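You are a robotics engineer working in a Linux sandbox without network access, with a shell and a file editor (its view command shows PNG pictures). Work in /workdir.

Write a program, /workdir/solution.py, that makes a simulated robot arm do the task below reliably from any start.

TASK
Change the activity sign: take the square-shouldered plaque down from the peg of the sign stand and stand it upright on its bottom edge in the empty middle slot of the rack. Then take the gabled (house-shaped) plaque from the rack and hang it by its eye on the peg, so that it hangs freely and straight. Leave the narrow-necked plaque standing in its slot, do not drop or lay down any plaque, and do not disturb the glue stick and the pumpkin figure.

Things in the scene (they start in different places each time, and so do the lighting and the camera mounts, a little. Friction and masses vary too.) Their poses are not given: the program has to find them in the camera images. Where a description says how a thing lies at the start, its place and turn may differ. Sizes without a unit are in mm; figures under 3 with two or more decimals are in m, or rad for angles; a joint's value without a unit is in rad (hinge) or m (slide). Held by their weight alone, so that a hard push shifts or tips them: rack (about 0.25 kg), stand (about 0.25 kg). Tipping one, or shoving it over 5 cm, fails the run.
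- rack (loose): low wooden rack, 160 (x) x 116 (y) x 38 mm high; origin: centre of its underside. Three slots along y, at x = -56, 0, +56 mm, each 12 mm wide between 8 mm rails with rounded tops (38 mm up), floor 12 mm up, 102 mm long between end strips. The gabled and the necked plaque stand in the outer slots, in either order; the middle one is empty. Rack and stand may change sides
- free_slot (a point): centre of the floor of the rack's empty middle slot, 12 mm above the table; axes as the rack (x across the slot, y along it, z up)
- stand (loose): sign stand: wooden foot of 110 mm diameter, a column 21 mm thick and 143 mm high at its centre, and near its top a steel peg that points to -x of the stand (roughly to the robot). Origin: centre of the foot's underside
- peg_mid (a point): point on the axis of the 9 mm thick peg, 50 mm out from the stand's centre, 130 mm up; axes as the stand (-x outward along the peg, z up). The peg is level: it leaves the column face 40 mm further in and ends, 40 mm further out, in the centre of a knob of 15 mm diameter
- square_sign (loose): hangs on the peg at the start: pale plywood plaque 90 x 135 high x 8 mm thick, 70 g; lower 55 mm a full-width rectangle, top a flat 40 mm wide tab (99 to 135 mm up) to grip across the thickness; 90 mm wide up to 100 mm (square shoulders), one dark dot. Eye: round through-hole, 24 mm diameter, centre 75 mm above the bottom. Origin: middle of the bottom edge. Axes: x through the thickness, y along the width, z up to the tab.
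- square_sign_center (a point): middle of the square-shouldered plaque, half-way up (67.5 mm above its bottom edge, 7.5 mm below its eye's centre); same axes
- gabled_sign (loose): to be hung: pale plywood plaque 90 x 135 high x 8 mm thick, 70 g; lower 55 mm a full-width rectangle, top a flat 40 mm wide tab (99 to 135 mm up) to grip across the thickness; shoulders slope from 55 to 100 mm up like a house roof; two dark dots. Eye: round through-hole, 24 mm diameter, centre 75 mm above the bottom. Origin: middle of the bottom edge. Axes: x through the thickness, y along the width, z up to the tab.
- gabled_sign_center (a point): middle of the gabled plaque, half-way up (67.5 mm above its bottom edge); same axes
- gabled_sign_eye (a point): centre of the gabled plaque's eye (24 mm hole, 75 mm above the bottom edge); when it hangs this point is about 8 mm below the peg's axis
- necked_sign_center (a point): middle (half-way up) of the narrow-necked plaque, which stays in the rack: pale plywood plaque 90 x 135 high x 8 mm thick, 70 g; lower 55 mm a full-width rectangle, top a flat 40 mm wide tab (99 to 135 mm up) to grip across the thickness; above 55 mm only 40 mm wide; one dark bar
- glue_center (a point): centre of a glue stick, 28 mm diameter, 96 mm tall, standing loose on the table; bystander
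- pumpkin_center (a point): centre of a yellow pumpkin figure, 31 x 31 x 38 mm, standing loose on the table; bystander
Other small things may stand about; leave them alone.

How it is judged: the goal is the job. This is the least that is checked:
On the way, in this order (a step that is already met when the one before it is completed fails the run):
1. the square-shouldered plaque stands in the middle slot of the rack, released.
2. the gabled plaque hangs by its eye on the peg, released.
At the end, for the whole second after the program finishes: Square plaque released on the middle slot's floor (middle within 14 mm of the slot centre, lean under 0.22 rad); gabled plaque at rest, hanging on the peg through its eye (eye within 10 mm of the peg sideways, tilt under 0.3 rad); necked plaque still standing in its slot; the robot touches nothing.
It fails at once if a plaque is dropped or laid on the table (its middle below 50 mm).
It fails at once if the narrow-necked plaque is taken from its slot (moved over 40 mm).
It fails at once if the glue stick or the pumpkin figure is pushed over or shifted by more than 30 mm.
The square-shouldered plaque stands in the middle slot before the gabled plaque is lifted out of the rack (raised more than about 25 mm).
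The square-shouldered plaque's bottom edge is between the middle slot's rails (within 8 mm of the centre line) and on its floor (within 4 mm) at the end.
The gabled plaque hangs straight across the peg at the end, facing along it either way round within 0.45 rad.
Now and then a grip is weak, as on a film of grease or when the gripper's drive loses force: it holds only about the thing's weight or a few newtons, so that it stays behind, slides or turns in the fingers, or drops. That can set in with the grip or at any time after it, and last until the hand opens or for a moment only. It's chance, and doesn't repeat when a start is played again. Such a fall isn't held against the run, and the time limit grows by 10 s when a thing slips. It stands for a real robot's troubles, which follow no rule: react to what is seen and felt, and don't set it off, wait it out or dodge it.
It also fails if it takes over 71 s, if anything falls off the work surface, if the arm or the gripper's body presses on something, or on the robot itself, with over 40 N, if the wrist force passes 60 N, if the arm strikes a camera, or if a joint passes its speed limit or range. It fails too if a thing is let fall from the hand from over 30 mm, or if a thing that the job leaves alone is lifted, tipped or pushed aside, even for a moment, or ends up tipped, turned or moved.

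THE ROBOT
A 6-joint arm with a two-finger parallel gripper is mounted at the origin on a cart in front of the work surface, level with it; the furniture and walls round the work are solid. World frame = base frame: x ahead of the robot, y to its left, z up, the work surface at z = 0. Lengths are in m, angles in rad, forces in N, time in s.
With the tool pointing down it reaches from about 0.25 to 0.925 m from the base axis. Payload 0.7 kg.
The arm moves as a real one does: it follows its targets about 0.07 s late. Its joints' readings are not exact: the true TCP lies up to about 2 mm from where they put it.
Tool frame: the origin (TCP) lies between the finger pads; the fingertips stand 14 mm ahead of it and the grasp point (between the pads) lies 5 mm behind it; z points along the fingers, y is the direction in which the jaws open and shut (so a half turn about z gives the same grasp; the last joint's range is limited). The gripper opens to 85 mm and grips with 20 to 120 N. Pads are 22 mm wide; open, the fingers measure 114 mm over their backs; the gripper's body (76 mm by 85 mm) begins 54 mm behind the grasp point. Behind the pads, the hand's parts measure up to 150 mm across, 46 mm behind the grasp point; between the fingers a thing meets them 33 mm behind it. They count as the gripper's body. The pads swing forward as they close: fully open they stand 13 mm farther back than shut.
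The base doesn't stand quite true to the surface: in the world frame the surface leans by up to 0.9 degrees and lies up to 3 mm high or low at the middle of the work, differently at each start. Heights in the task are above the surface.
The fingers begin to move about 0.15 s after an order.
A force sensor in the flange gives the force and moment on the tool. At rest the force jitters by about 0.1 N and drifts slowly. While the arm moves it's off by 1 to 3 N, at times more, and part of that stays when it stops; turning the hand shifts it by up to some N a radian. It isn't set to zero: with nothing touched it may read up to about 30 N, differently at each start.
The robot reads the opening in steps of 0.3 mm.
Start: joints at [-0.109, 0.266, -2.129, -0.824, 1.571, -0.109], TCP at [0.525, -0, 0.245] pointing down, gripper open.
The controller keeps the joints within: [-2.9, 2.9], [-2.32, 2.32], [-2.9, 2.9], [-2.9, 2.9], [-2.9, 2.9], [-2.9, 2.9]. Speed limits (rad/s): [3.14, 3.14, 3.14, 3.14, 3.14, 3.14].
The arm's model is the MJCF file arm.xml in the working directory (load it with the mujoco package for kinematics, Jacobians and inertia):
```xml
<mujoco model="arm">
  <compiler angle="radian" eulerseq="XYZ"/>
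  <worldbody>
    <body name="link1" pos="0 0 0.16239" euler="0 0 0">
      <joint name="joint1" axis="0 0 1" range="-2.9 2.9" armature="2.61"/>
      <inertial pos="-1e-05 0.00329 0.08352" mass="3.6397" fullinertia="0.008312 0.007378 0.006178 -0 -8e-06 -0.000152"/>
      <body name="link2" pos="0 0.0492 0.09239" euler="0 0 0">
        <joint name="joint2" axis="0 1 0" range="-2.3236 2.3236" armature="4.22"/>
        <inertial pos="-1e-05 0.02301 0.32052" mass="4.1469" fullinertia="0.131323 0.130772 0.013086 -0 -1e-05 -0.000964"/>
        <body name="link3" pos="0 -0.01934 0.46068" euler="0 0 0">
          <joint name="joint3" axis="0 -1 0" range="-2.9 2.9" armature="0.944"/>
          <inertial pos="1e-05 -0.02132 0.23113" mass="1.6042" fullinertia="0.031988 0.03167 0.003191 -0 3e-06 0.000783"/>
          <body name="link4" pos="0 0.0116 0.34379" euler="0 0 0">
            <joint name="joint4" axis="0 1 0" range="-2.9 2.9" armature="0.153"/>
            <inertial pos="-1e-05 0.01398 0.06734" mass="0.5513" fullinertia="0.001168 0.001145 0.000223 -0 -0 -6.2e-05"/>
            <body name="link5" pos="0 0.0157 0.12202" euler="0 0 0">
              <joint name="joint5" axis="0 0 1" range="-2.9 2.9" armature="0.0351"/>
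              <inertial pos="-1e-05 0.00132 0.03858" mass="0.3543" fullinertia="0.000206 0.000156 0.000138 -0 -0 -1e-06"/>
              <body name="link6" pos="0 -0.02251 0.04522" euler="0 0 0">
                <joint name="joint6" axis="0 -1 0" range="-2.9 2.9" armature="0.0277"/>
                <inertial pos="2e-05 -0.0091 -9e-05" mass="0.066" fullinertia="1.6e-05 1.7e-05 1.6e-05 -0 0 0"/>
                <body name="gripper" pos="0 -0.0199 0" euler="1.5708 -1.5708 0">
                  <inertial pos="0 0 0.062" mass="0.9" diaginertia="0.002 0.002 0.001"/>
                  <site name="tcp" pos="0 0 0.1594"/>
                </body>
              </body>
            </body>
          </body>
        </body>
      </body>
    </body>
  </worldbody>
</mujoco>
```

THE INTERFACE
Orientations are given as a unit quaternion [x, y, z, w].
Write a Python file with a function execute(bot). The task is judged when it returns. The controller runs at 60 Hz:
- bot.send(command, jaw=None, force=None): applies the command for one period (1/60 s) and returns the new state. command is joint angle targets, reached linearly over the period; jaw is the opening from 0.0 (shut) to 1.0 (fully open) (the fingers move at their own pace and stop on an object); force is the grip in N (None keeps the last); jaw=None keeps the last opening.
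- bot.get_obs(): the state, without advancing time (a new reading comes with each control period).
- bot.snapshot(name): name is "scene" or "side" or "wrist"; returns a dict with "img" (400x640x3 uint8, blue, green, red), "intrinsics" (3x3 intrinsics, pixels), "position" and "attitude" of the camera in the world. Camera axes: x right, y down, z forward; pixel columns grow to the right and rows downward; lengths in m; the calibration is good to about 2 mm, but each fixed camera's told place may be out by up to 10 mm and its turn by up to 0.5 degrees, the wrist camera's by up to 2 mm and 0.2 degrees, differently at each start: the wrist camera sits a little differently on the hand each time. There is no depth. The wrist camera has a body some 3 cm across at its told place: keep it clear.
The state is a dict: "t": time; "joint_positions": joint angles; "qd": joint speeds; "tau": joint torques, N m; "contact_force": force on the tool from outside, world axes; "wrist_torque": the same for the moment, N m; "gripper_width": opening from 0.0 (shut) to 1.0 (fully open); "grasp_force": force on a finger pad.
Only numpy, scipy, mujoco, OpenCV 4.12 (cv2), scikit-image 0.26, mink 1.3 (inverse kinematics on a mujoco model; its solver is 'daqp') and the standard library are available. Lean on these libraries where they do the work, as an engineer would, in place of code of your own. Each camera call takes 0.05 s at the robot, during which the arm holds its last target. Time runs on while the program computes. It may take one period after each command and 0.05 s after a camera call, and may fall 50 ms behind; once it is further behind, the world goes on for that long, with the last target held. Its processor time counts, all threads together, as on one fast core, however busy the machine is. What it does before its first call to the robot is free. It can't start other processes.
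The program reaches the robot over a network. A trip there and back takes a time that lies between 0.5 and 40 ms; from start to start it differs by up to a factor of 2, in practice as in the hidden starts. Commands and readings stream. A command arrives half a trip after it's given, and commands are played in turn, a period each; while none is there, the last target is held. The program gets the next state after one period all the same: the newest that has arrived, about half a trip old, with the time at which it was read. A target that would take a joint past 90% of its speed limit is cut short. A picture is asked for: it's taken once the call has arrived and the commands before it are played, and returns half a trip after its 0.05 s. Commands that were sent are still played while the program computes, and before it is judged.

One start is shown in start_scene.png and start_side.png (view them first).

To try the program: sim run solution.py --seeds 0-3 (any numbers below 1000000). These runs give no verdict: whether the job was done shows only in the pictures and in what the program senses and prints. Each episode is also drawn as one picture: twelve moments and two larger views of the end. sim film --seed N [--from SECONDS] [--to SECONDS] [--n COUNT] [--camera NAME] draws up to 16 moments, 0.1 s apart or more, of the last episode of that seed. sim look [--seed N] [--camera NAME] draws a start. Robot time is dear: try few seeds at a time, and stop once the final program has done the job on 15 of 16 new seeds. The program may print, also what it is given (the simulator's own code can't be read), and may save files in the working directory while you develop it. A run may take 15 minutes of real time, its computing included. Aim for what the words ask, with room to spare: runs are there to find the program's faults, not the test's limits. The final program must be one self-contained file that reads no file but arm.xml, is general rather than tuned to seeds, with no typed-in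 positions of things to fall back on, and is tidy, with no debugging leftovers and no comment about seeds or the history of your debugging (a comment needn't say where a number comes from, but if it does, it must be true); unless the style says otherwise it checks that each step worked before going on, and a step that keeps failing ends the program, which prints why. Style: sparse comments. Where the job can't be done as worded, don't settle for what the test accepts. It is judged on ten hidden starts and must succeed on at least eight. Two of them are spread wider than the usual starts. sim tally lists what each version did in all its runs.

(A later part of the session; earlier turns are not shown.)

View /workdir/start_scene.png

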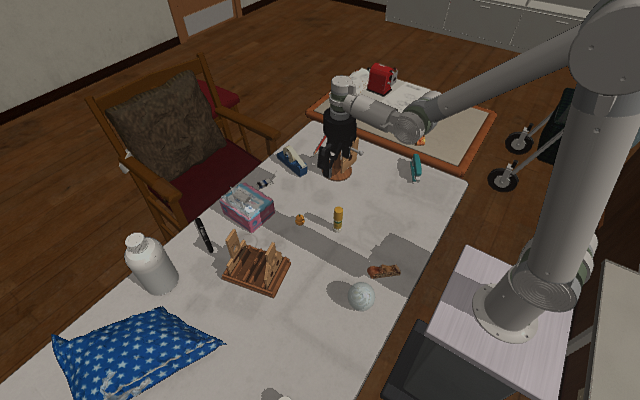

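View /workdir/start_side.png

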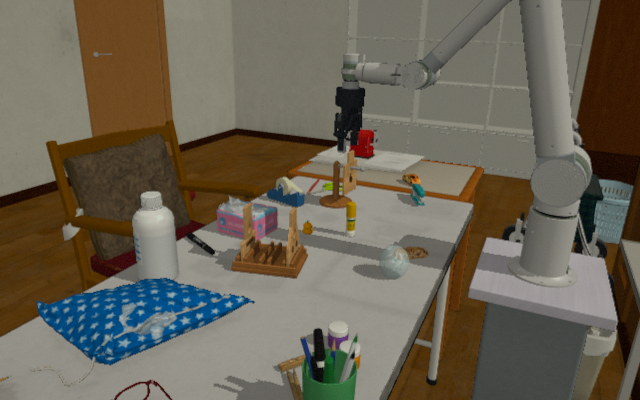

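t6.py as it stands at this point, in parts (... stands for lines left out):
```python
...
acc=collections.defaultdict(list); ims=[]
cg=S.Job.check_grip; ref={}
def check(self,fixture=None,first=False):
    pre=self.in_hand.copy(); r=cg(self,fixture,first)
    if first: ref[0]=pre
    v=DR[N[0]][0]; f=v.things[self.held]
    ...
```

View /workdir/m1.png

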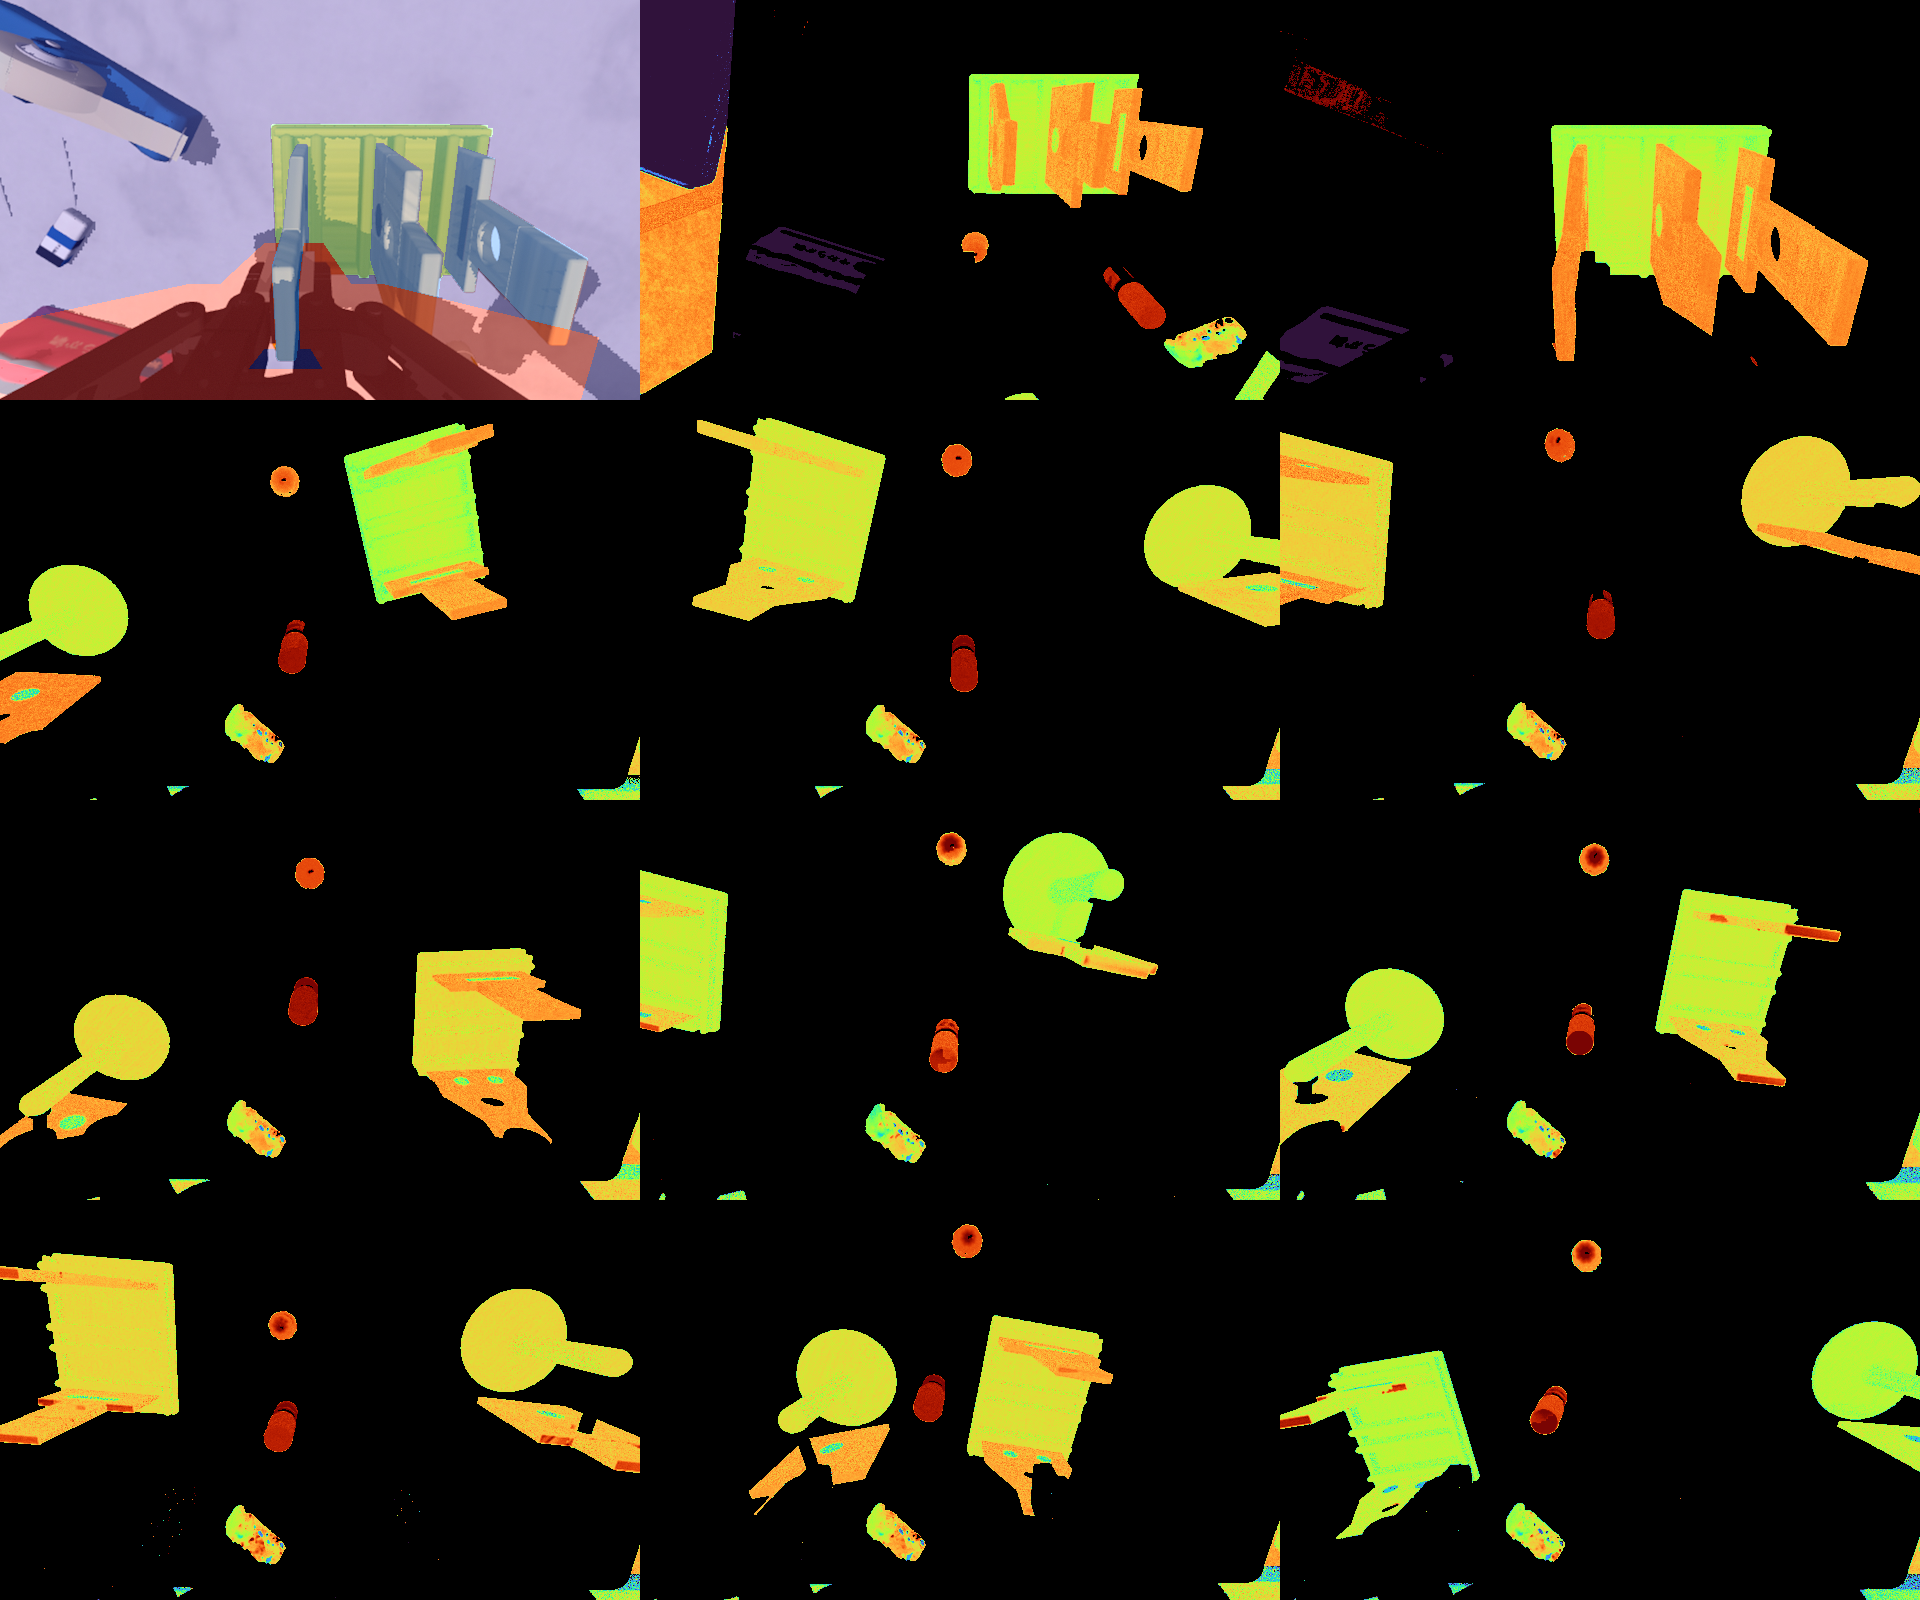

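```bash
cd /workdir; sed -i 's/r=cg(self,fixture,first)/r=cg(self,*([fixture] if fixture else []),first=first)/' t6.py; python t6.py
```

View /workdir/m1.png

```text
done
done
done
done
done
('gabled', False, 'L2') 66 -0.42 0.27
('gabled', False, 'L3') 399 -0.42 0.18
('gabled', False, 'L4') 480 -0.36 0.62
('gabled', False, 'L5') 291 -0.41 0.22
('gabled', False, 'L6') 321 -0.48 0.29
('gabled', False, 'L7') 75 -0.55 0.52
('gabled', False, 'R2') 57 -0.04 0.26
('gabled', False, 'R3') 348 0.03 0.19
('gabled', False, 'R4') 321 -0.09 0.38
('gabled', False, 'R7') 60 -0.44 0.99
('gabled', False, 'far') 135 -0.25 1.02
('gabled', False, 'near') 63 -0.01 0.4
('gabled', True, 'L2') 22 -0.11 0.39
('gabled', True, 'L3') 133 0.04 0.17
('gabled', True, 'L4') 160 0.07 0.6
('gabled', True, 'L5') 97 -0.17 0.23
('gabled', True, 'L6') 107 -0.28 0.26
('gabled', True, 'L7') 25 -0.35 0.31
('gabled', True, 'R2') 4 -0.04 0.17
('gabled', True, 'R3') 24 0.1 1.48
('gabled', True, 'R4') 1 -3.31 0.0
('gabled', True, 'R7') 20 -0.82 0.81
('gabled', True, 'far') 45 -0.39 0.64
('gabled', True, 'near') 13 0.29 0.45
('square', False, 'L2') 25 -0.36 0.19
('square', False, 'L3') 119 -0.44 0.19
('square', False, 'L4') 146 -0.44 0.56
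('square', False, 'L5') 97 -0.31 0.23
('square', False, 'L6') 106 -0.39 0.18
('square', False, 'L7') 25 -0.54 0.29
('square', False, 'R2') 19 -0.1 0.26
('square', False, 'R3') 119 0.05 0.15
('square', False, 'R4') 111 -0.16 0.22
('square', False, 'R6') 5 -3.5 0.42
('square', False, 'R7') 20 -0.48 0.92
('square', False, 'far') 50 -0.78 0.86
('square', False, 'near') 21 0.01 0.23
('square', True, 'L2') 25 -0.05 0.62
('square', True, 'L3') 119 -0.11 0.7
('square', True, 'L4') 146 -0.15 0.55
('square', True, 'L5') 97 -0.09 0.23
('square', True, 'L6') 107 -0.16 0.31
('square', True, 'L7') 25 -0.34 0.18
('square', True, 'R2') 19 -0.27 0.35
('square', True, 'R3') 119 0.04 0.41
('square', True, 'R4') 111 -0.19 1.04
('square', True, 'R6') 5 -3.74 0.34
('square', True, 'R7') 20 -0.83 0.79
('square', True, 'far') 50 -0.8 0.66
('square', True, 'near') 21 0.02 0.36
```

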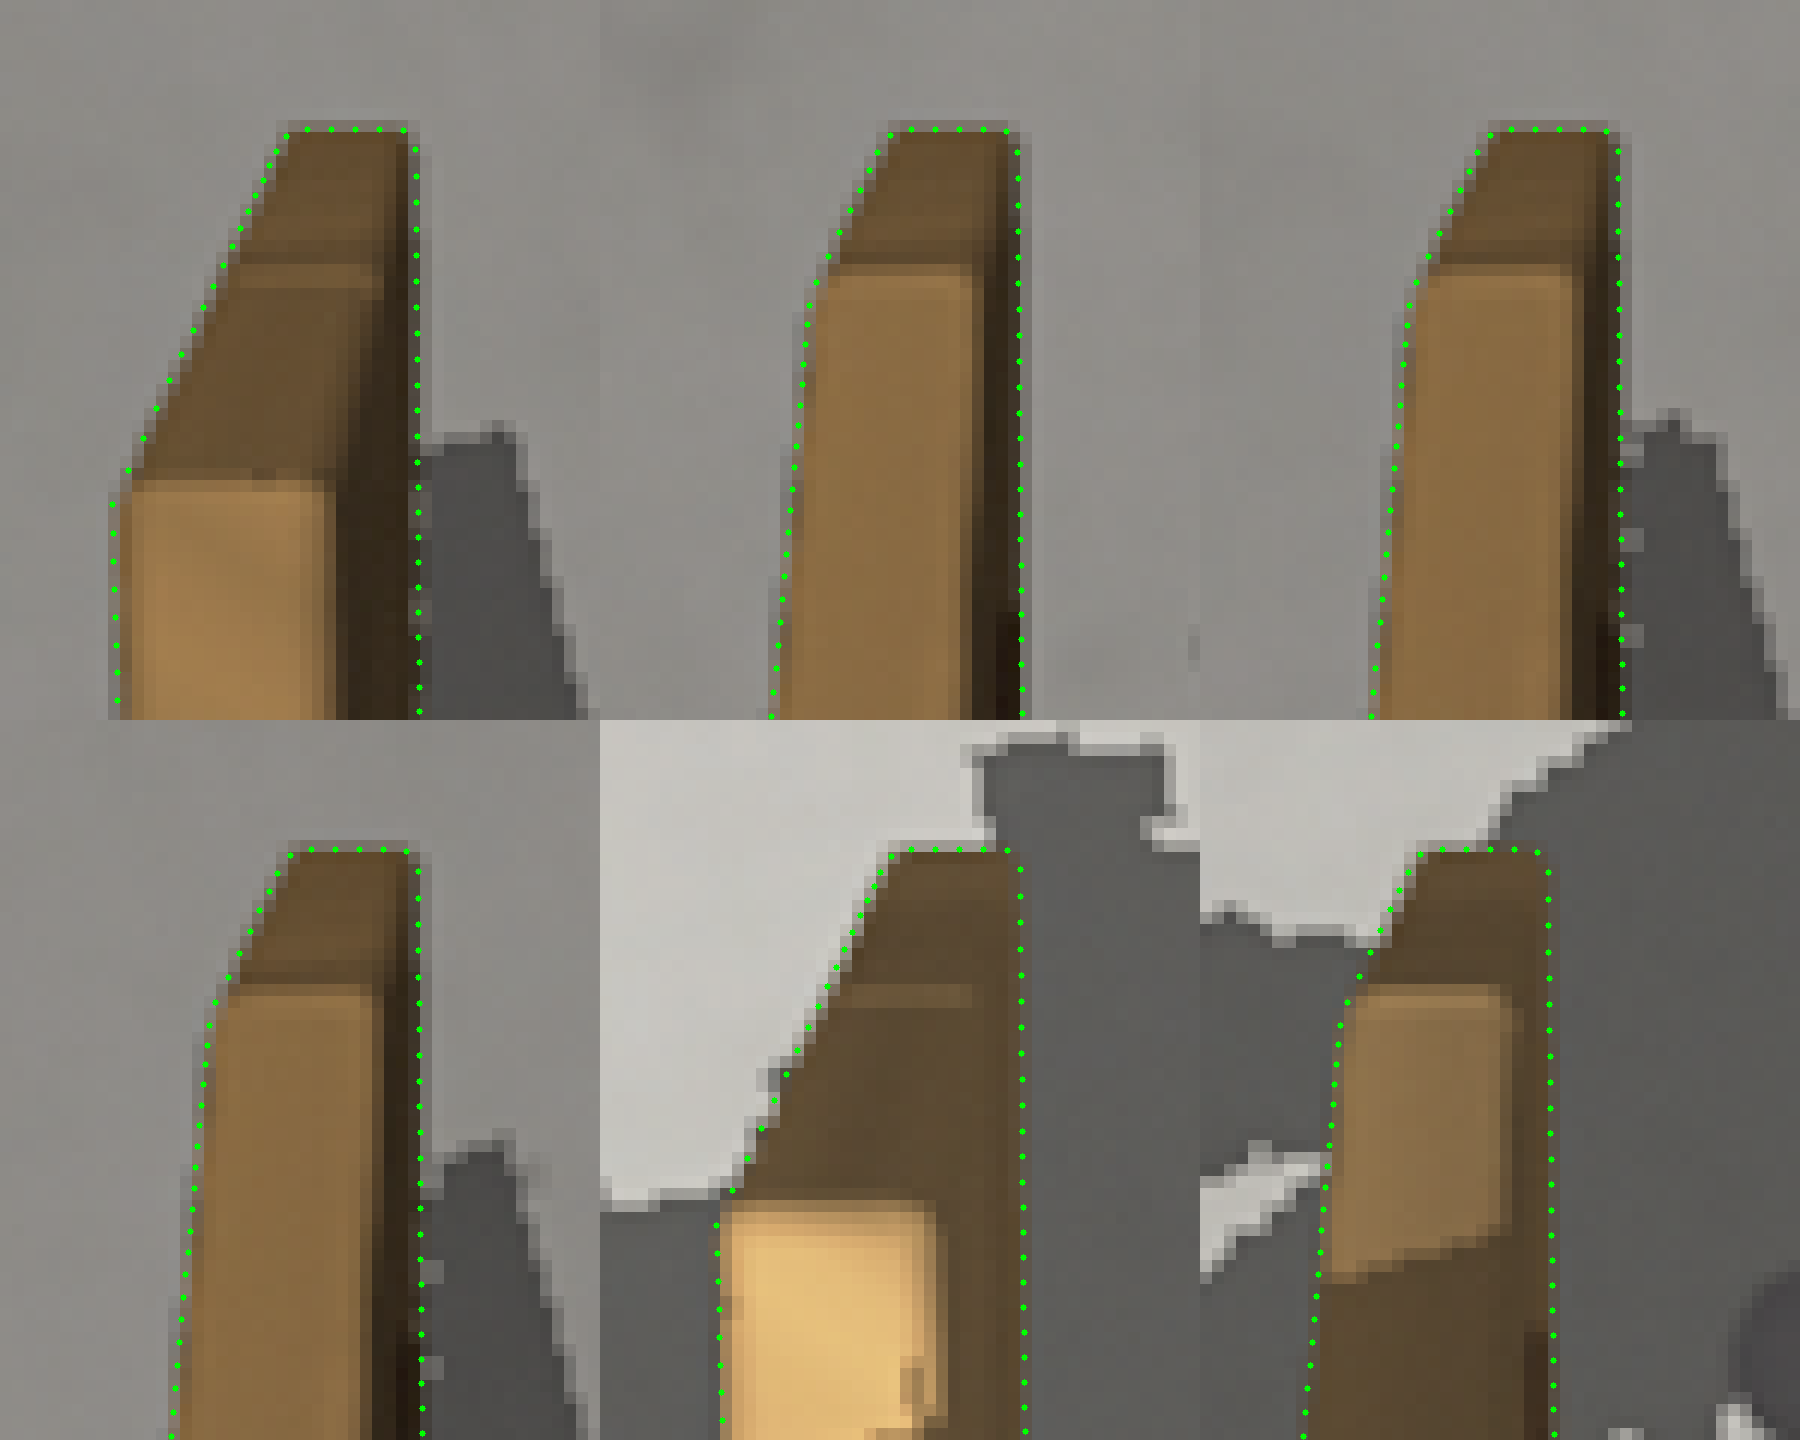

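```bash
cd /workdir; python - <<'E'
s=open('solution.py').read()
def rep(a,b):
    global s
    assert s.count(a)==1,(s.count(a),a)
    s=s.replace(a,b)
def between(a,b,new):
    global s
    i=s.index(a); j=s.index(b,i); s=s[:i]+new+s[j:]
rep("def board(*rows, bevel=0.8):","def board(*rows, half=3.88, bevel=0.8):")
rep("box((bevel - 4, 4 - bevel), (-w, w)","box((bevel - half, half - bevel), (-w, w)")
rep("box((-4, 4), (bevel - w","box((-half, half), (bevel - w")
rep("board((20, 50), (20, 135))","board((20, 50), (20, 134.4), (19.4, 135))")
rep('''    """Smooth tool moves, with an outer position loop against the joints' stiction."""

    LAG_STEPS = 5
''','''    """Smooth tool moves, with an outer position loop and a feed-forward kick against joint friction."""

    LAG_STEPS = 5
    # Identified from logged torques: friction (N m), servo stiffness (N m/rad), integrator rate (1/s).
    FRICTION = np.array([6.6, 8.3, 4.2, 1.05, 0.5, 0.52])
    STIFFNESS = np.array([1700, 2450, 1000, 290, 200, 190])
    INTEGRATOR = np.array([2.6, 3.5, 4.1, 6, 5, 6])
''')
rep("self.trim = np.zeros(6)","self.trim, self.kick = np.zeros(6), np.zeros(6)")
rep('''        self.state = self.bot.send(q + self.trim, self.jaw, GRIP_FORCE)
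''','''        self.state = self.bot.send(q + self.trim + self.kick, self.jaw, GRIP_FORCE)
        self.kick *= 1 - self.INTEGRATOR * DT

    def preload(self, direction):
        """Brings the joints with a non-zero direction to the verge of sliding that way."""
        self.data.qpos[:] = self.state["joint_positions"]
        mujoco.mj_forward(self.model, self.data)
        load = np.clip(self.state["tau"] - self.data.qfrc_bias, -self.FRICTION, self.FRICTION)
        self.kick += np.maximum(0.85 * self.FRICTION - direction * load, 0) * direction / self.STIFFNESS
''')
rep('''        for q in np.transpose([np.interp(s, knots, joint) for joint in np.transpose(path)]):
            self.step(q)
''','''        path = np.transpose([np.interp(s, knots, joint) for joint in np.transpose(path)])
        heading = np.zeros(6)
        for i, q in enumerate(path):
            ahead = path[min(i + 4, n - 1)] - q
            reversing = (abs(ahead) > 4e-5) & (np.sign(ahead) != heading)
            if reversing.any():
                heading[reversing] = np.sign(ahead[reversing])
                self.preload(heading * reversing)
            self.step(q)
''')
rep('''                self.recent.extend([self.q] * self.LAG_STEPS)
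''','''                self.recent.extend([self.q] * self.LAG_STEPS)
                self.kick[:] = 0
''')
rep('''class Retry(Exception):
    """A step went wrong but can be tried again."""
''','''class Retry(Exception):
    """The plaque has left the hand short of its goal."""
''')
between("    def check_grip(","    # Manipulation",'''    def track_held(self, view, first):
        """Remeasures the plaque in the hand; returns how far its eye has moved."""
        name, before = self.held, self.in_hand
        prior = ((2, 1, 1), (0.01, 0.005, 0.005)) if first else ((0.15, 8, 12), (0.2, 0.002, 0.002))
        best = None
        for drop, turn in product((0, 0.012, 0.024), (0, -0.2, 0.2, -0.45, 0.45)):
            frame = view.things[name] = Frame(view.hand, before, *prior, GRIP_HEIGHT)
            frame.offset[[2, 3]] = -drop, turn
            score = self.fitter.fit([view], [name], (5, 3, 3) if first else (20, 10, 5, 3, 3))[name]
            if best is None or score > best[0] + 0.06:
                best = score, frame
            if first or score > 0.85:
                break
        if best[0] < 0.4:
            raise Failure(f"the {name} plaque is held but cannot be made out")
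        view.things[name], self.in_hand = best[1], best[1].local()
        return norm(apply(self.in_hand - before, (0, 0, EYE)))

    def check(self, fixture=None, first=False):
        """Remeasures the held plaque and a fixture below; true if the one has not slipped and the other is seen."""
        view = self.look()
        if self.arm.gap() < 4 * MM:
            raise Retry(f"the {self.held} plaque has slipped out of the hand")
        moved = self.track_held(view, first)
        steady = first or moved < SLIP
        if not steady:
            print(f"the {self.held} plaque slipped by {moved / MM:.0f} mm")
            self.accel = 0.7
        if fixture:
            frame = self.things[fixture]
            frame.renew((3, 3, 1), (0.002, 0.002, 0.03))
            view.hand.sigma /= 10
            if self.fitter.fit([view], self.group(fixture), (14, 8, 4, 3))[fixture] < SEEN:
                frame.offset[:] = 0
                return False
        return steady

    def holds_well(self):
        return self.check() and self.arm.state["grasp_force"] > GRIP_FORCE / 2

''')
between("        self.accel = 1.5\n        return self.check_grip(first","def execute(",'''        self.accel = 1.5
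        self.check(first=True)
        # The pads centre the plaque, so any offset seen across it is the camera's own error.
        self.grasp = pose((-(self.grasp @ self.in_hand)[0, 3], 0, 0)) @ self.grasp

    def release(self, place=None):
        if self.held:
            self.expect(self.held, place, self.held_in(self.fixture(place))[0 if place == "peg" else 1])
            self.surveys.pop(self.fixture(place), None)
        self.held = None
        self.arm.open()
        self.arm.go(self.arm.target() @ pose((0, 0, -0.075)), speed=0.15)

    def take_from_peg(self, name):
        self.grip(name)
        start = self.held_in("stand")[0]
        if not (self.carry_to("stand", (start, 0, THREADED), speed=0.02, tolerance=FINE) and self.holds_well()
                and self.carry_to("stand", (min(start, PEG_INNER), 0, THREADED), speed=0.05, force_limit=4, tolerance=FINE)
                and self.holds_well()):
            self.release("peg")
            raise Retry(f"the grip on the {name} plaque was weak")
        if not self.carry_to("stand", (PEG_CLEAR, 0, THREADED), speed=0.05, force_limit=4):
            if self.held_in("stand")[0] > PEG_KNOB:
                self.check()
                self.leave_on_peg()
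                raise Retry(f"the {name} plaque caught on the knob")
        self.check("stand")
        self.carry_to("stand", (PEG_CLEAR, 0, CARRY))

    def leave_on_peg(self):
        self.carry_to("stand", (PEG_REST, 0, THREADED), speed=0.05, force_limit=4)
        if self.holds_well():
            self.carry_to("stand", (PEG_REST, 0, THREADED - EYE_PLAY + 2 * MM), speed=0.015, force_limit=2.5)
        self.release("peg")

    def take_from_slot(self, name):
        self.grip(name)
        slot, y = self.places[name], self.held_in("rack")[1]
        if not (self.carry_to("rack", (slot, y, FLOOR + 19 * MM), speed=0.022, tolerance=FINE) and self.holds_well()):
            self.seat(slot, y)
            raise Retry(f"the grip on the {name} plaque was weak")
        self.carry_to("rack", (slot, y, CARRY), speed=0.17)

    def seat(self, slot, y=0.0):
        if self.held_in("rack")[2] > FLOOR + 5 * MM:
            self.carry_to("rack", (slot, y, FLOOR + 3 * MM), speed=0.03, force_limit=3)
        self.carry_to("rack", (slot, y, FLOOR - 2 * MM), speed=0.007, force_limit=2.5)
        self.release(slot)

    def put_in_slot(self, slot):
        self.carry_to("rack", (slot, 0, CARRY), straight=False)
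        self.check("rack")
        for _ in range(ATTEMPTS):
            self.carry_to("rack", (slot, 0, 52 * MM), speed=0.2)
            if not self.check("rack"):
                continue
            self.carry_to("rack", (slot, 0, 44 * MM), speed=0.03, tolerance=FINE)
            self.carry_to("rack", (slot, 0, FLOOR + 3 * MM), speed=0.032, force_limit=4)
            self.check()
            if self.held_in("rack")[2] < FLOOR + 12 * MM:
                return self.seat(slot)
        raise Failure(f"the {self.held} plaque does not go into its slot")

    def thread(self):
        """Slides the eye over the knob, just far enough to see whether it went on."""
        knob = (-0.09, 0, PEG_HEIGHT)
        self.carry_to("stand", (PEG_CLEAR + 5 * MM, 0, THREADED), speed=0.03, tolerance=FINE)
        before = apply(self.things["stand"].pose(), knob)
        self.carry_to("stand", (PEG_KNOB, 0, THREADED), speed=0.025, force_limit=3)
        self.check("stand")
        after = apply(self.things["stand"].pose(), knob)
        x, y, z = self.held_in("stand", EYE)
        return norm(after - before) < 3.5 * MM and x > PEG_KNOB - 3 * MM and np.hypot(y, z - PEG_HEIGHT) < 6 * MM

    def put_on_peg(self):
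        self.carry_to("stand", (PEG_CLEAR - 2 * MM, 0, CARRY), straight=False)
        self.check("stand")
        for _ in range(ATTEMPTS):
            self.carry_to("stand", (PEG_CLEAR - 2 * MM, 0, THREADED), speed=0.2)
            if self.check("stand") and self.thread():
                return self.leave_on_peg()
        name = self.held
        self.carry_to("stand", (PEG_CLEAR - 2 * MM, 0, THREADED), speed=0.05)
        self.carry_to("stand", (PEG_CLEAR - 2 * MM, 0, CARRY))
        self.put_in_slot(self.places[name])
        raise Retry(f"the {name} plaque did not go onto the peg and is back in the rack")

    def find_fallen(self):
        """Looks for a plaque that slipped out, on the peg or in the slot that the hand was over."""
        name = self.held
        x = self.held_in("rack")[0]
        free = [slot for slot in (0.0, -SLOT_PITCH, SLOT_PITCH) if slot not in [self.places[n] for n in self.group("rack")[1:]]]
        near_stand = norm(self.held_in("stand")[:2]) < norm(self.held_in("rack")[:2])
        place = "peg" if near_stand else min(free, key=lambda slot: abs(slot - x))
        self.release(place)
        if not self.rests(name, place):
            raise Failure(f"the {name} plaque has fallen where it cannot be taken up by its tab")

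    def relocate(self, name, place):
        for _ in range(ATTEMPTS):
            try:
                if self.places[name] == "peg":
                    self.take_from_peg(name)
                else:
                    self.take_from_slot(name)
                if place == "peg":
                    self.put_on_peg()
                else:
                    self.put_in_slot(place)
            except Retry as reason:
                print(reason)
                if self.held:
                    self.find_fallen()
            if self.rests(name, place):
                return
        raise Failure(f"the {name} plaque could not be put in its place")


''')
rep('''    def held_in(self, fixture):
        return (inv(self.things[fixture].pose()) @ self.arm.hand() @ self.in_hand)[:3, 3]''','''    def held_in(self, fixture, height=0.0):
        return apply(inv(self.things[fixture].pose()) @ self.arm.hand() @ self.in_hand, (0, 0, height))''')
rep("norm(apply(self.in_hand - before, (0, 0, EYE)))","norm(apply(self.in_hand, (0, 0, EYE)) - apply(before, (0, 0, EYE)))")
rep("from collections import deque\n","from collections import deque\nfrom itertools import product\n")
rep("SLIP = 2 * MM\n","FINE = 0.6 * MM\nSLIP = 2 * MM\n")
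rep("tolerance=0.7 * MM","tolerance=FINE")
rep("ATTEMPTS = 4","ATTEMPTS = 5")
open('solution.py','w').write(s)
E
sed -i "s/check_grip/check/g; s/{r} eye/{r} {self.arm.gap()*1e3:.1f} eye/" dev.py
cat > t7.py <<'E'
import pickle,glob,sys,numpy as np,collect
# path deviation during slow moves (distance from measured TCP to commanded polyline is not available, so use straightness)
for fn in sys.argv[1:]:
    l,o=pickle.load(open(fn,'rb')); t=np.array([x[2]['t'] for x in l]); P=np.array([collect.fk(x[2]['joint_positions'])[0] for x in l])*1e3
    g=np.array([x[2]['grasp_force'] for x in l]); st=[s['obs']['t'] for s in o]; out=[]
    for a,b in zip(st,st[1:]):
        k=(t>=a)&(t<=b)
        if k.sum()<3 or g[k][0]<1 or g[k][-1]<1: continue
        p=P[k]; d=p[-1]-p[0]; L=np.linalg.norm(d)
        if L>140: continue
        u=d/L; out.append(f"{a:.0f}s L{L:.0f}:{np.linalg.norm((p-p[0])-np.outer((p-p[0])@u,u),axis=1).max():.1f}")
    print(fn[-9:],*out)
E
python t7.py data/r_17992180*; sim run dev.py --seeds 7,10,11,12 > log2.txt; cut -c1-200 log2.txt;  python t7.py $(grep -o 'data/r_.*pkl' log2.txt); sim tally
```

```text
51335.pkl 5s L8:2.0 6s L37:1.4 7s L39:0.2 8s L130:3.8 10s L135:3.1 11s L39:1.9 19s L12:2.1 21s L130:1.2 22s L20:1.5 24s L21:0.6
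51336.pkl 5s L8:2.3 6s L15:1.3 6s L39:1.0 7s L130:3.9 10s L134:3.2 11s L39:1.5 18s L12:3.4 20s L130:1.2 21s L20:1.8 23s L21:0.5
51347.pkl 6s L8:0.6 11s L8:1.1 16s L8:1.0 16s L25:0.7 17s L39:0.8 18s L130:3.5 21s L133:2.7 21s L36:1.5 29s L13:1.9 32s L130:0.9 32s L20:1.6 34s L21:0.3
51377.pkl 6s L8:1.3 7s L29:1.6 8s L39:0.6 9s L130:3.5 11s L132:2.8 12s L35:1.5 19s L13:1.0 22s L130:1.0 23s L20:1.0 24s L21:0.4
81456.pkl 6s L8:0.9 6s L16:1.7 7s L39:1.0 8s L130:3.6 10s L132:2.9 11s L35:1.3 18s L13:1.2 21s L130:1.0 22s L21:0.9 23s L21:0.3
84241.pkl 6s L8:2.7 7s L23:1.1 8s L39:0.2 9s L130:3.8 11s L134:3.1 12s L38:2.1 24s L12:2.8 27s L130:1.2 27s L21:1.2 28s L21:0.2
88246.pkl 5s L8:1.6 6s L24:1.3 7s L39:0.3 8s L130:3.6 10s L132:1.0 11s L37:2.1 18s L12:3.4 21s L131:3.0 22s L21:2.8 23s L21:0.4
99805.pkl 6s L8:3.0 6s L22:0.4 7s L39:0.6 8s L129:3.5 10s L133:2.9 11s L36:2.5 18s L12:1.2 21s L130:1.2 22s L21:1.3 23s L21:0.4
seed 7: ran (27.82 s, 0.31 s of it while the program computed)
  peaks (forces smoothed over 0.04 s; joint_speed as a share of its limit): {'wrist_N': 5.38, 'joint_speed': 0.7}
  printed:
    data/r_1799218400500.pkl
    done
      1.0 find_fixtures () {'rac': 0.78, 'gab': 0.7, 'nec': 0.6} stand[ -4.    0.3  -2.7   3.7  -1.  203.5] square[ -0.8   0.1  -0.    6.    0.3 -10.2] rack[  1.4  -0.5  -2.4  -1.    0.4 -34.8] gabled
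      3.5 survey ('stand',) {'sta': 0.97, 'squ': 0.99} stand[  2.8   0.3   3.1   4.6  -9.3 -13.9] square[-0.5 -0.1 -0.1 -0.5  3.3 -0.8]
      5.6 grip () True 7.5 eye[-0.1  0.5  0.1] rot[-0.4  1.3  2.3] {'squ': 0.92} pad 51
      6.6 grip () True 7.5 eye[ 0.1  0.6 -0. ] rot[-1.1  1.5  2.7] {'squ': 0.92} pad 50
      7.2 grip () True 7.5 eye[ 0.1  0.8 -0.2] rot[-1.   1.5  3. ] {'squ': 0.93} pad 50
      8.2 grip ('stand',) True 7.5 eye[ 0.1  0.9 -0.4] rot[-1.5  1.5  3. ] {'sta': 0.99} pad 50 fix[ 1.   0.1 -0.1  0.3 -1.3  0.3]
     10.0 grip ('rack',) True 7.5 eye[ 0.1  0.7 -0.3] rot[-4.2  1.9  3. ] {'rac': 0.99, 'gab': 0.97, 'nec': 0.95} pad 50 fix[ 2.2  2.6 -0.6  0.4  0.  -2.5]
     10.9 grip ('rack',) True 7.5 eye[ 0.1  0.7 -0.2] rot[-6.6  2.5  3.2] {'rac': 0.93, 'gab': 0.97, 'nec': 0.93} pad 50 fix[ 0.3  0.6 -0.2  0.7 -0.1 -0.6]
     12.6 grip () True 7.5 eye[ 0.1  0.7 -0.3] rot[-4.1  2.6  3.5] {'squ': 0.92} pad 50
     15.6 survey ('rack',) {'rac': 0.96, 'gab': 0.97, 'nec': 0.98, 'squ': 1.0} rack[-0.3 -0.5  0.9  7.5 -3.4 -0.2] gabled[ 0.3 -0.7  0.1  0.3 -4.4 -0.3] necked[-0.   2.7  0.1  0.7  2.5 -1.3] square[ 0
     15.6 survey ('rack',) {'rac': 0.96, 'gab': 0.97, 'nec': 0.98, 'squ': 1.0} rack[-0.3 -0.5  0.9  7.5 -3.4 -0.2] gabled[ 0.3 -0.7  0.1  0.3 -4.4 -0.3] necked[-0.   2.7  0.1  0.7  2.5 -1.3] square[ 0
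     17.8 grip () True 7.5 eye[ 0.1  0.3 -0.1] rot[0.9 2.2 2.9] {'gab': 0.92} pad 50
     18.8 grip () True 7.5 eye[ 0.2  0.2 -0. ] rot[-1.4  2.2  3.2] {'gab': 0.91} pad 49
     20.8 grip ('stand',) True 7.5 eye[ 0.2  0.6 -0.4] rot[-0.2  1.9  3.4] {'sta': 1.0} pad 49 fix[-0.3 -0.4 -0.4  0.  -0.4 -0.3]
     21.6 grip ('stand',) True 7.5 eye[ 0.2  0.6 -0.5] rot[-0.7  1.9  3.6] {'sta': 0.97} pad 49 fix[ 0.5  0.4  0.2  0.2 -0.6  0.8]
     22.6 grip ('stand',) True 7.5 eye[ 0.2  0.6 -0.5] rot[-0.5  2.   3.7] {'sta': 0.97} pad 49 fix[-0.3  0.1  0.1  0.2  0.3 -1.3]
     23.7 grip () True 7.5 eye[ 0.2  0.5 -0.4] rot[-1.4  2.   4. ] {'gab': 0.91} pad 49
     26.5 survey ('stand',) {'sta': 0.98, 'gab': 0.99} stand[-0.9 -0.5  0.4 -1.4  0.8  0.9] gabled[ 0.8 -0.5 -0.  20.1  5.2 -0.6]
seed 10: ran (34.51 s, 0.31 s of it while the program computed)
  peaks (forces smoothed over 0.04 s; joint_speed as a share of its limit): {'wrist_N': 4.65, 'joint_speed': 0.7}
  printed:
    data/r_1799218400695.pkl
    the square plaque slipped by 2 mm
    the grip on the square plaque was weak
    done
      1.0 find_fixtures () {'rac': 0.89, 'gab': 0.8, 'nec': 1.0} stand[ -4.3  -2.2  -3.2   0.1   4.8 202.6] square[12.6 -0.1 -0.   1.1  5.8 -6.6] rack[ 0.3 -2.4  0.1  4.1  1.3 42.8] gabled[ 0.5 -1.4 -
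      3.1 survey ('stand',) {'sta': 0.98, 'squ': 0.99} stand[ 4.4  1.2  1.2  3.2 -0.1 -2.4] square[12.  -0.1 -0.2 -1.5  6.8 -0.2]
      5.3 grip () True 7.2 eye[0.5 0.6 0.1] rot[-0.3  1.4  2.1] {'squ': 0.91} pad 51
      6.3 grip () True 7.2 eye[ 0.1  0.7 -0.1] rot[-1.6  1.6  2.3] {'squ': 0.92} pad 51
      7.2 grip () False 7.2 eye[0.1 1.  2. ] rot[-4.8  1.3  2.3] {'squ': 0.89} pad 51
      9.5 survey ('stand',) {'sta': 0.98, 'squ': 0.98} stand[-0.1 -0.5 -0.  -1.2  0.2 -0.9] square[ 0.1 -0.2 -0.2 15.6  4.1 -3.4]
     11.6 grip () True 7.2 eye[ 0.2  0.5 -0. ] rot[-1.   0.   1.3] {'squ': 0.86} pad 51
     12.2 grip () True 7.2 eye[-0.1  0.7  1.8] rot[-8.1  0.1  1.2] {'squ': 0.88} pad 51
     12.5 grip () True 7.2 eye[-0.   0.6  0.3] rot[-2.2  0.1  1.5] {'squ': 0.86} pad 51
     13.4 grip ('stand',) True 7.2 eye[-0.   0.7 -0.3] rot[-3.6  0.   1.7] {'sta': 0.97} pad 51 fix[ 0.5  0.  -0.   0.2 -0.9  1.5]
     15.5 grip ('rack',) True 7.2 eye[-0.   0.6 -0.4] rot[-5.6  0.3  1.8] {'rac': 0.97, 'gab': 0.94, 'nec': 0.93} pad 51 fix[ 3.   1.  -0.7  0.1  0.   1.5]
     16.3 grip ('rack',) True 7.2 eye[-0.   0.5 -0.4] rot[-6.2  0.8  1.9] {'rac': 0.95, 'gab': 0.98, 'nec': 0.98} pad 51 fix[-0.3  1.2 -0.6 -0.5  0.   1.6]
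     18.2 grip () True 7.2 eye[ 0.   0.6 -0.5] rot[-6.   0.6  2.1] {'squ': 0.91} pad 51
     21.3 survey ('rack',) {'rac': 0.92, 'gab': 0.99, 'nec': 1.0, 'squ': 0.98} rack[ 0.1 -0.6 -0.  -3.7 -0.6  0.5] gabled[-0.1 -2.4 -0.  -0.2 10.   0.2] necked[ 0.   1.4 -0.  -0.4  4.  -0.6] square[ 0
     21.3 survey ('rack',) {'rac': 0.92, 'gab': 0.99, 'nec': 1.0, 'squ': 0.98} rack[ 0.1 -0.6 -0.  -3.7 -0.6  0.5] gabled[-0.1 -2.4 -0.  -0.2 10.   0.2] necked[ 0.   1.4 -0.  -0.4  4.  -0.6] square[ 0
     23.7 grip () True 7.5 eye[-0.   0.2  0. ] rot[-0.1 -0.5  1.9] {'gab': 0.89} pad 50
     24.7 grip () True 7.5 eye[-0.   0.3 -0.1] rot[-0.7 -0.4  2.2] {'gab': 0.89} pad 50
     27.0 grip ('stand',) True 7.5 eye[ 0.   0.7 -0.5] rot[-0.9 -0.7  2.4] {'sta': 0.98} pad 50 fix[-0.3 -0.6 -0.4  0.1 -0.1 -0.8]
     27.8 grip ('stand',) True 7.5 eye[ 0.   0.7 -0.6] rot[-2.6 -0.7  2.5] {'sta': 0.99} pad 50 fix[ 0.3  0.6  0.4  0.1 -0.2  0.5]
     29.3 grip ('stand',) True 7.5 eye[ 0.   0.7 -0.6] rot[-2.3 -0.6  2.6] {'sta': 0.97} pad 50 fix[-0.2  0.1  0.1  0.3  0.3  0.2]
     30.4 grip () True 7.5 eye[ 0.   0.6 -0.5] rot[-2.3 -0.5  2.9] {'gab': 0.9} pad 50
     33.2 survey ('stand',) {'sta': 0.98, 'gab': 0.99} stand[-0.6 -0.6 -0.  -2.2  1.  -0.6] gabled[ 0.5 -0.4 -0.2 14.7  5.   2.1]
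seed 11: ran (40.9 s, 0.91 s of it while the program computed)
  peaks (forces smoothed over 0.04 s; joint_speed as a share of its limit): {'wrist_N': 6.55, 'joint_speed': 0.69}
  printed:
    data/r_1799218400818.pkl
    done
      1.0 find_fixtures () {'rac': 0.89, 'gab': 0.9, 'nec': 0.97} stand[  -7.    -6.    -2.6   -7.8   -1.3 -509.6] square[ 3.5  0.3 -0.  -7.3 -4.7 29.4] rack[ -2.9   1.3  -2.7   2.2  -0.3 -30. ] gable
      3.7 survey ('stand',) {'sta': 0.97, 'squ': 0.99} stand[ 5.7  2.8 -1.4 -2.  -8.2 31.2] square[ 3.6 -0.  -0.3  0.9  3.7 -0.6]
      5.8 grip () True 7.5 eye[1.1 0.1 0.1] rot[ 2.6 -0.3 -2.3] {'squ': 0.84} pad 51
      6.9 grip () True 7.5 eye[-0.   0.   0.2] rot[ 4.3 -0.4 -2.5] {'squ': 0.84} pad 50
      7.7 grip () True 7.5 eye[-0.  -0.   0.1] rot[ 4.9  0.1 -2.7] {'squ': 0.9} pad 50
      8.6 grip ('stand',) True 7.5 eye[-0.1 -0.1 -0.2] rot[ 4.5  0.2 -2.7] {'sta': 0.97} pad 50 fix[ 0.8 -0.5  0.2  0.  -1.2 -2.7]
     10.8 grip ('rack',) True 7.5 eye[-0.1  0.2 -0.2] rot[ 6.2 -0.1 -2.5] {'rac': 0.9, 'gab': 0.94, 'nec': 0.95} pad 50 fix[ 4.3  2.1 -0.7 -0.4 -0.1  2.7]
     11.7 grip ('rack',) True 7.5 eye[-0.   0.4  0.2] rot[ 3.6 -0.7 -2.3] {'rac': 0.88, 'gab': 0.98, 'nec': 0.97} pad 50 fix[-1.5 -0.5 -2.4 -0.6 -0.2  0.1]
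     13.7 grip () True 7.5 eye[-0.1  0.3  0. ] rot[ 4.3 -0.2 -1.7] {'squ': 0.86} pad 50
     16.8 survey ('rack',) {'rac': 0.96, 'gab': 0.96, 'nec': 1.0, 'squ': 0.58} rack[  0.8  -0.1  -0.2  -6.  -11.5   0.8] gabled[-0.2  1.4  0.3 -0.5  3.1  1.3] necked[-0.1 -1.   0.  -0.4 -0.8 -1.4] squ
     16.8 survey ('rack',) {'rac': 0.96, 'gab': 0.96, 'nec': 1.0, 'squ': 0.58} rack[  0.8  -0.1  -0.2  -6.  -11.5   0.8] gabled[-0.2  1.4  0.3 -0.5  3.1  1.3] necked[-0.1 -1.   0.  -0.4 -0.8 -1.4] squ
     19.1 grip () True 7.5 eye[-0.  -0.2 -0. ] rot[ 0.2  0.3 -0.1] {'squ': 0.94} pad 50
     20.1 grip () True 7.5 eye[ 0.1 -0.1  0.1] rot[-0.3 -1.1 -0.2] {'squ': 0.82} pad 49
     21.6 grip ('rack',) True 7.5 eye[ 0.2 -0.3 -0.1] rot[ 1.6 -2.2 -0.3] {'rac': 0.99, 'gab': 0.91, 'nec': 0.97} pad 49 fix[ 1.  -0.2 -0.3 -0.1  0.  -1.8]
     22.5 grip ('rack',) True 7.5 eye[ 0.2 -0.1  0.2] rot[-0.5 -2.7 -0.2] {'rac': 0.96, 'gab': 0.93, 'nec': 0.97} pad 49 fix[-0.9  0.1 -0.1 -0.1 -0.1  2.6]
     24.5 grip () True 7.5 eye[ 0.2 -0.1  0.1] rot[-1.1 -2.7  0. ] {'squ': 0.87} pad 49
     27.5 survey ('rack',) {'rac': 0.96, 'gab': 0.95, 'nec': 0.97, 'squ': 0.98} rack[ 0.9 -0.   0.9 -0.1 -4.1  0.3] gabled[-0.3  1.3  0.2 -0.2  6.6 -0. ] necked[-0.2 -1.   0.1  0.2  2.4 -1.3] square[ 
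     27.5 survey ('rack',) {'rac': 0.96, 'gab': 0.95, 'nec': 0.97, 'squ': 0.98} rack[ 0.9 -0.   0.9 -0.1 -4.1  0.3] gabled[-0.3  1.3  0.2 -0.2  6.6 -0. ] necked[-0.2 -1.   0.1  0.2  2.4 -1.3] square[ 
     30.0 grip () True 7.5 eye[ 0.1 -0.2 -0.2] rot[-0.3 -0.5  0. ] {'gab': 0.94} pad 50
     31.0 grip () True 7.5 eye[ 0.  -0.2 -0.2] rot[-1.5 -1.5  0.2] {'gab': 0.9} pad 50
     33.4 grip ('stand',) True 7.5 eye[ 0.  -0.6 -0.5] rot[-0.7 -2.1  0. ] {'sta': 0.99} pad 50 fix[ 0.1 -0.4 -0.2 -0.5 -0.4  4.3]
     34.2 grip ('stand',) True 7.5 eye[ 0.  -0.8 -0.6] rot[ 1.9 -2.2 -0. ] {'sta': 0.97} pad 50 fix[-0.1  0.4  0.5  0.1 -0.8 -5.6]
     35.7 grip ('stand',) True 7.5 eye[ 0.  -0.8 -0.6] rot[ 2.  -2.3 -0. ] {'sta': 0.99} pad 50 fix[-0.1  0.2 -0.1 -0.4 -0.   3.4]
     36.7 grip () True 7.5 eye[ 0.1 -0.7 -0.6] rot[ 2.  -3.  -0.1] {'gab': 0.87} pad 50
     39.5 survey ('stand',) {'sta': 0.97, 'gab': 0.97} stand[-0.3  0.5 -0.4  0.8  1.1  3.2] gabled[ 1.   0.2 -0.2 -2.6  6.2  3.4]
seed 12: ran (29.15 s, 0.39 s of it while the program computed)
  peaks (forces smoothed over 0.04 s; joint_speed as a share of its limit): {'wrist_N': 5.34, 'joint_speed': 0.64}
  printed:
    data/r_1799218400664.pkl
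    done
      1.0 find_fixtures () {'rac': 0.96, 'gab': 0.77, 'nec': 0.47} stand[-4.4  5.5 -3.3  1.4 -3.4 19.8] square[ 9.4 -0.3 -0.1 -5.5 -5.2  1. ] rack[-0.1  1.7 -2.5 -0.8  0.2 58.6] gabled[ -0.2  -1.    0
      3.0 survey ('stand',) {'sta': 0.99, 'squ': 0.98} stand[  0.5  -2.4   1.9  -8.8 -11.4  -8.4] square[ 9.3  0.1 -0.3 -0.3  2.3 -0.4]
      5.1 grip () True 7.5 eye[0.4 0.  0.1] rot[1.1 1.4 0.2] {'squ': 0.96} pad 51
      6.1 grip () True 7.5 eye[0.1 0.  0.1] rot[1.  1.6 0.2] {'squ': 0.94} pad 50
      7.0 grip () True 7.5 eye[ 0.  -0.1  0. ] rot[1.1 2.4 0.1] {'squ': 0.97} pad 50
      7.9 grip ('stand',) True 7.5 eye[ 0.  -0.1  0. ] rot[ 0.8  2.8 -0.1] {'sta': 0.95} pad 50 fix[ 1.  -0.6  0.3  0.1 -1.5 -3.1]
     10.2 grip ('rack',) True 7.5 eye[ 0.   0.  -0.1] rot[ 1.9  2.7 -0.3] {'rac': 0.97, 'gab': 0.92, 'nec': 1.0} pad 50 fix[ 2.6  1.6  0.8 -0.3 -0.1 -1.3]
     11.1 grip ('rack',) True 7.5 eye[0.  0.1 0.2] rot[3.6 2.3 0. ] {'rac': 0.95, 'gab': 0.98, 'nec': 0.98} pad 50 fix[ 0.2  0.8  1.5 -0.7 -0.2  3. ]
     12.9 grip () True 7.5 eye[0.  0.1 0.1] rot[2.4 2.4 0.4] {'squ': 0.94} pad 50
     15.9 survey ('rack',) {'rac': 0.96, 'gab': 0.99, 'nec': 0.98, 'squ': 0.98} rack[ 0.   0.   0.8 -5.6 -5.7  3.1] gabled[ 0.1 -1.2  0.1 -0.5 -6.3  3.4] necked[ 0.1 -0.   0.2 -0.2 -1.7  0.5] square[ 
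     15.9 survey ('rack',) {'rac': 0.96, 'gab': 0.99, 'nec': 0.98, 'squ': 0.98} rack[ 0.   0.   0.8 -5.6 -5.7  3.1] gabled[ 0.1 -1.2  0.1 -0.5 -6.3  3.4] necked[ 0.1 -0.   0.2 -0.2 -1.7  0.5] square[ 
     18.0 grip () True 7.5 eye[ 0.1  0.2 -0.3] rot[0.7 1.7 1.3] {'gab': 0.93} pad 50
     19.0 grip () True 7.5 eye[ 0.1  0.1 -0.3] rot[0.7 1.4 1.4] {'gab': 0.96} pad 49
     21.6 grip ('stand',) True 7.5 eye[ 0.1 -0.3 -0.7] rot[0.8 1.3 1. ] {'sta': 0.98} pad 49 fix[ 0.2 -0.2 -0.3 -0.2 -0.4  3.9]
     22.4 grip ('stand',) True 7.5 eye[ 0.1 -0.3 -0.8] rot[1.7 1.3 0.8] {'sta': 0.96} pad 49 fix[-0.1  0.2  0.4 -0.2 -0.8 -2.8]
     23.9 grip ('stand',) True 7.5 eye[ 0.1 -0.3 -0.9] rot[2.5 1.2 0.6] {'sta': 0.98} pad 49 fix[-0.3  0.2 -0.  -0.5 -0.   3.1]
     24.9 grip () True 7.5 eye[ 0.1 -0.2 -0.7] rot[2.  0.6 0.5] {'gab': 0.98} pad 49
     27.7 survey ('stand',) {'sta': 0.98, 'gab': 0.98} stand[-0.2  0.5 -0.1  0.2  0.3  1.4] gabled[ 1.2  0.  -0.2 10.7  4.8  0.7]
seed 7 drawn, picture: /workdir/pics/film_16_7.png
seed 10 drawn, picture: /workdir/pics/film_16_10.png
seed 11 drawn, picture: /workdir/pics/film_16_11.png
seed 12 drawn, picture: /workdir/pics/film_16_12.png
4 run
00500.pkl 6s L8:1.2 7s L24:1.5 7s L39:0.3 10s L134:1.2 11s L37:1.2 18s L19:1.3 21s L130:0.9 22s L20:0.8 23s L45:0.1
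00695.pkl 5s L8:1.2 6s L36:1.4 12s L8:0.7 12s L2:0.3 13s L39:0.7 15s L134:1.0 16s L37:1.7 24s L19:0.7 27s L130:0.9 28s L20:1.2 29s L44:0.1
00818.pkl 6s L8:1.0 7s L29:1.8 8s L39:0.5 11s L134:1.0 12s L40:2.6 19s L19:0.9 22s L134:1.2 22s L37:2.3 30s L19:0.9 33s L130:0.9 34s L20:1.0 36s L45:0.3
00664.pkl 5s L9:1.1 6s L34:2.0 7s L39:1.1 10s L132:0.9 11s L36:1.5 18s L19:1.3 22s L131:1.1 22s L20:1.5 24s L44:0.2
version 1, collect.py: 1 runs, on seeds 0; peak wrist force 2 N, highest fall 0 mm, largest shift of a thing to be left alone 0 mm
version 2, dev0.py: 1 runs, on seeds 0; peak wrist force 16 N, highest fall 1 mm, largest shift of a thing to be left alone 1 mm
version 3, dev.py: 10 runs, on seeds 1-9; peak wrist force 9 N, highest fall 3 mm, largest shift of a thing to be left alone 4 mm
version 4, dev.py: 4 runs, on seeds 7,10-12; peak wrist force 6 N, highest fall 2 mm, largest shift of a thing to be left alone 0 mm
The program as it stands hasn't run.
```

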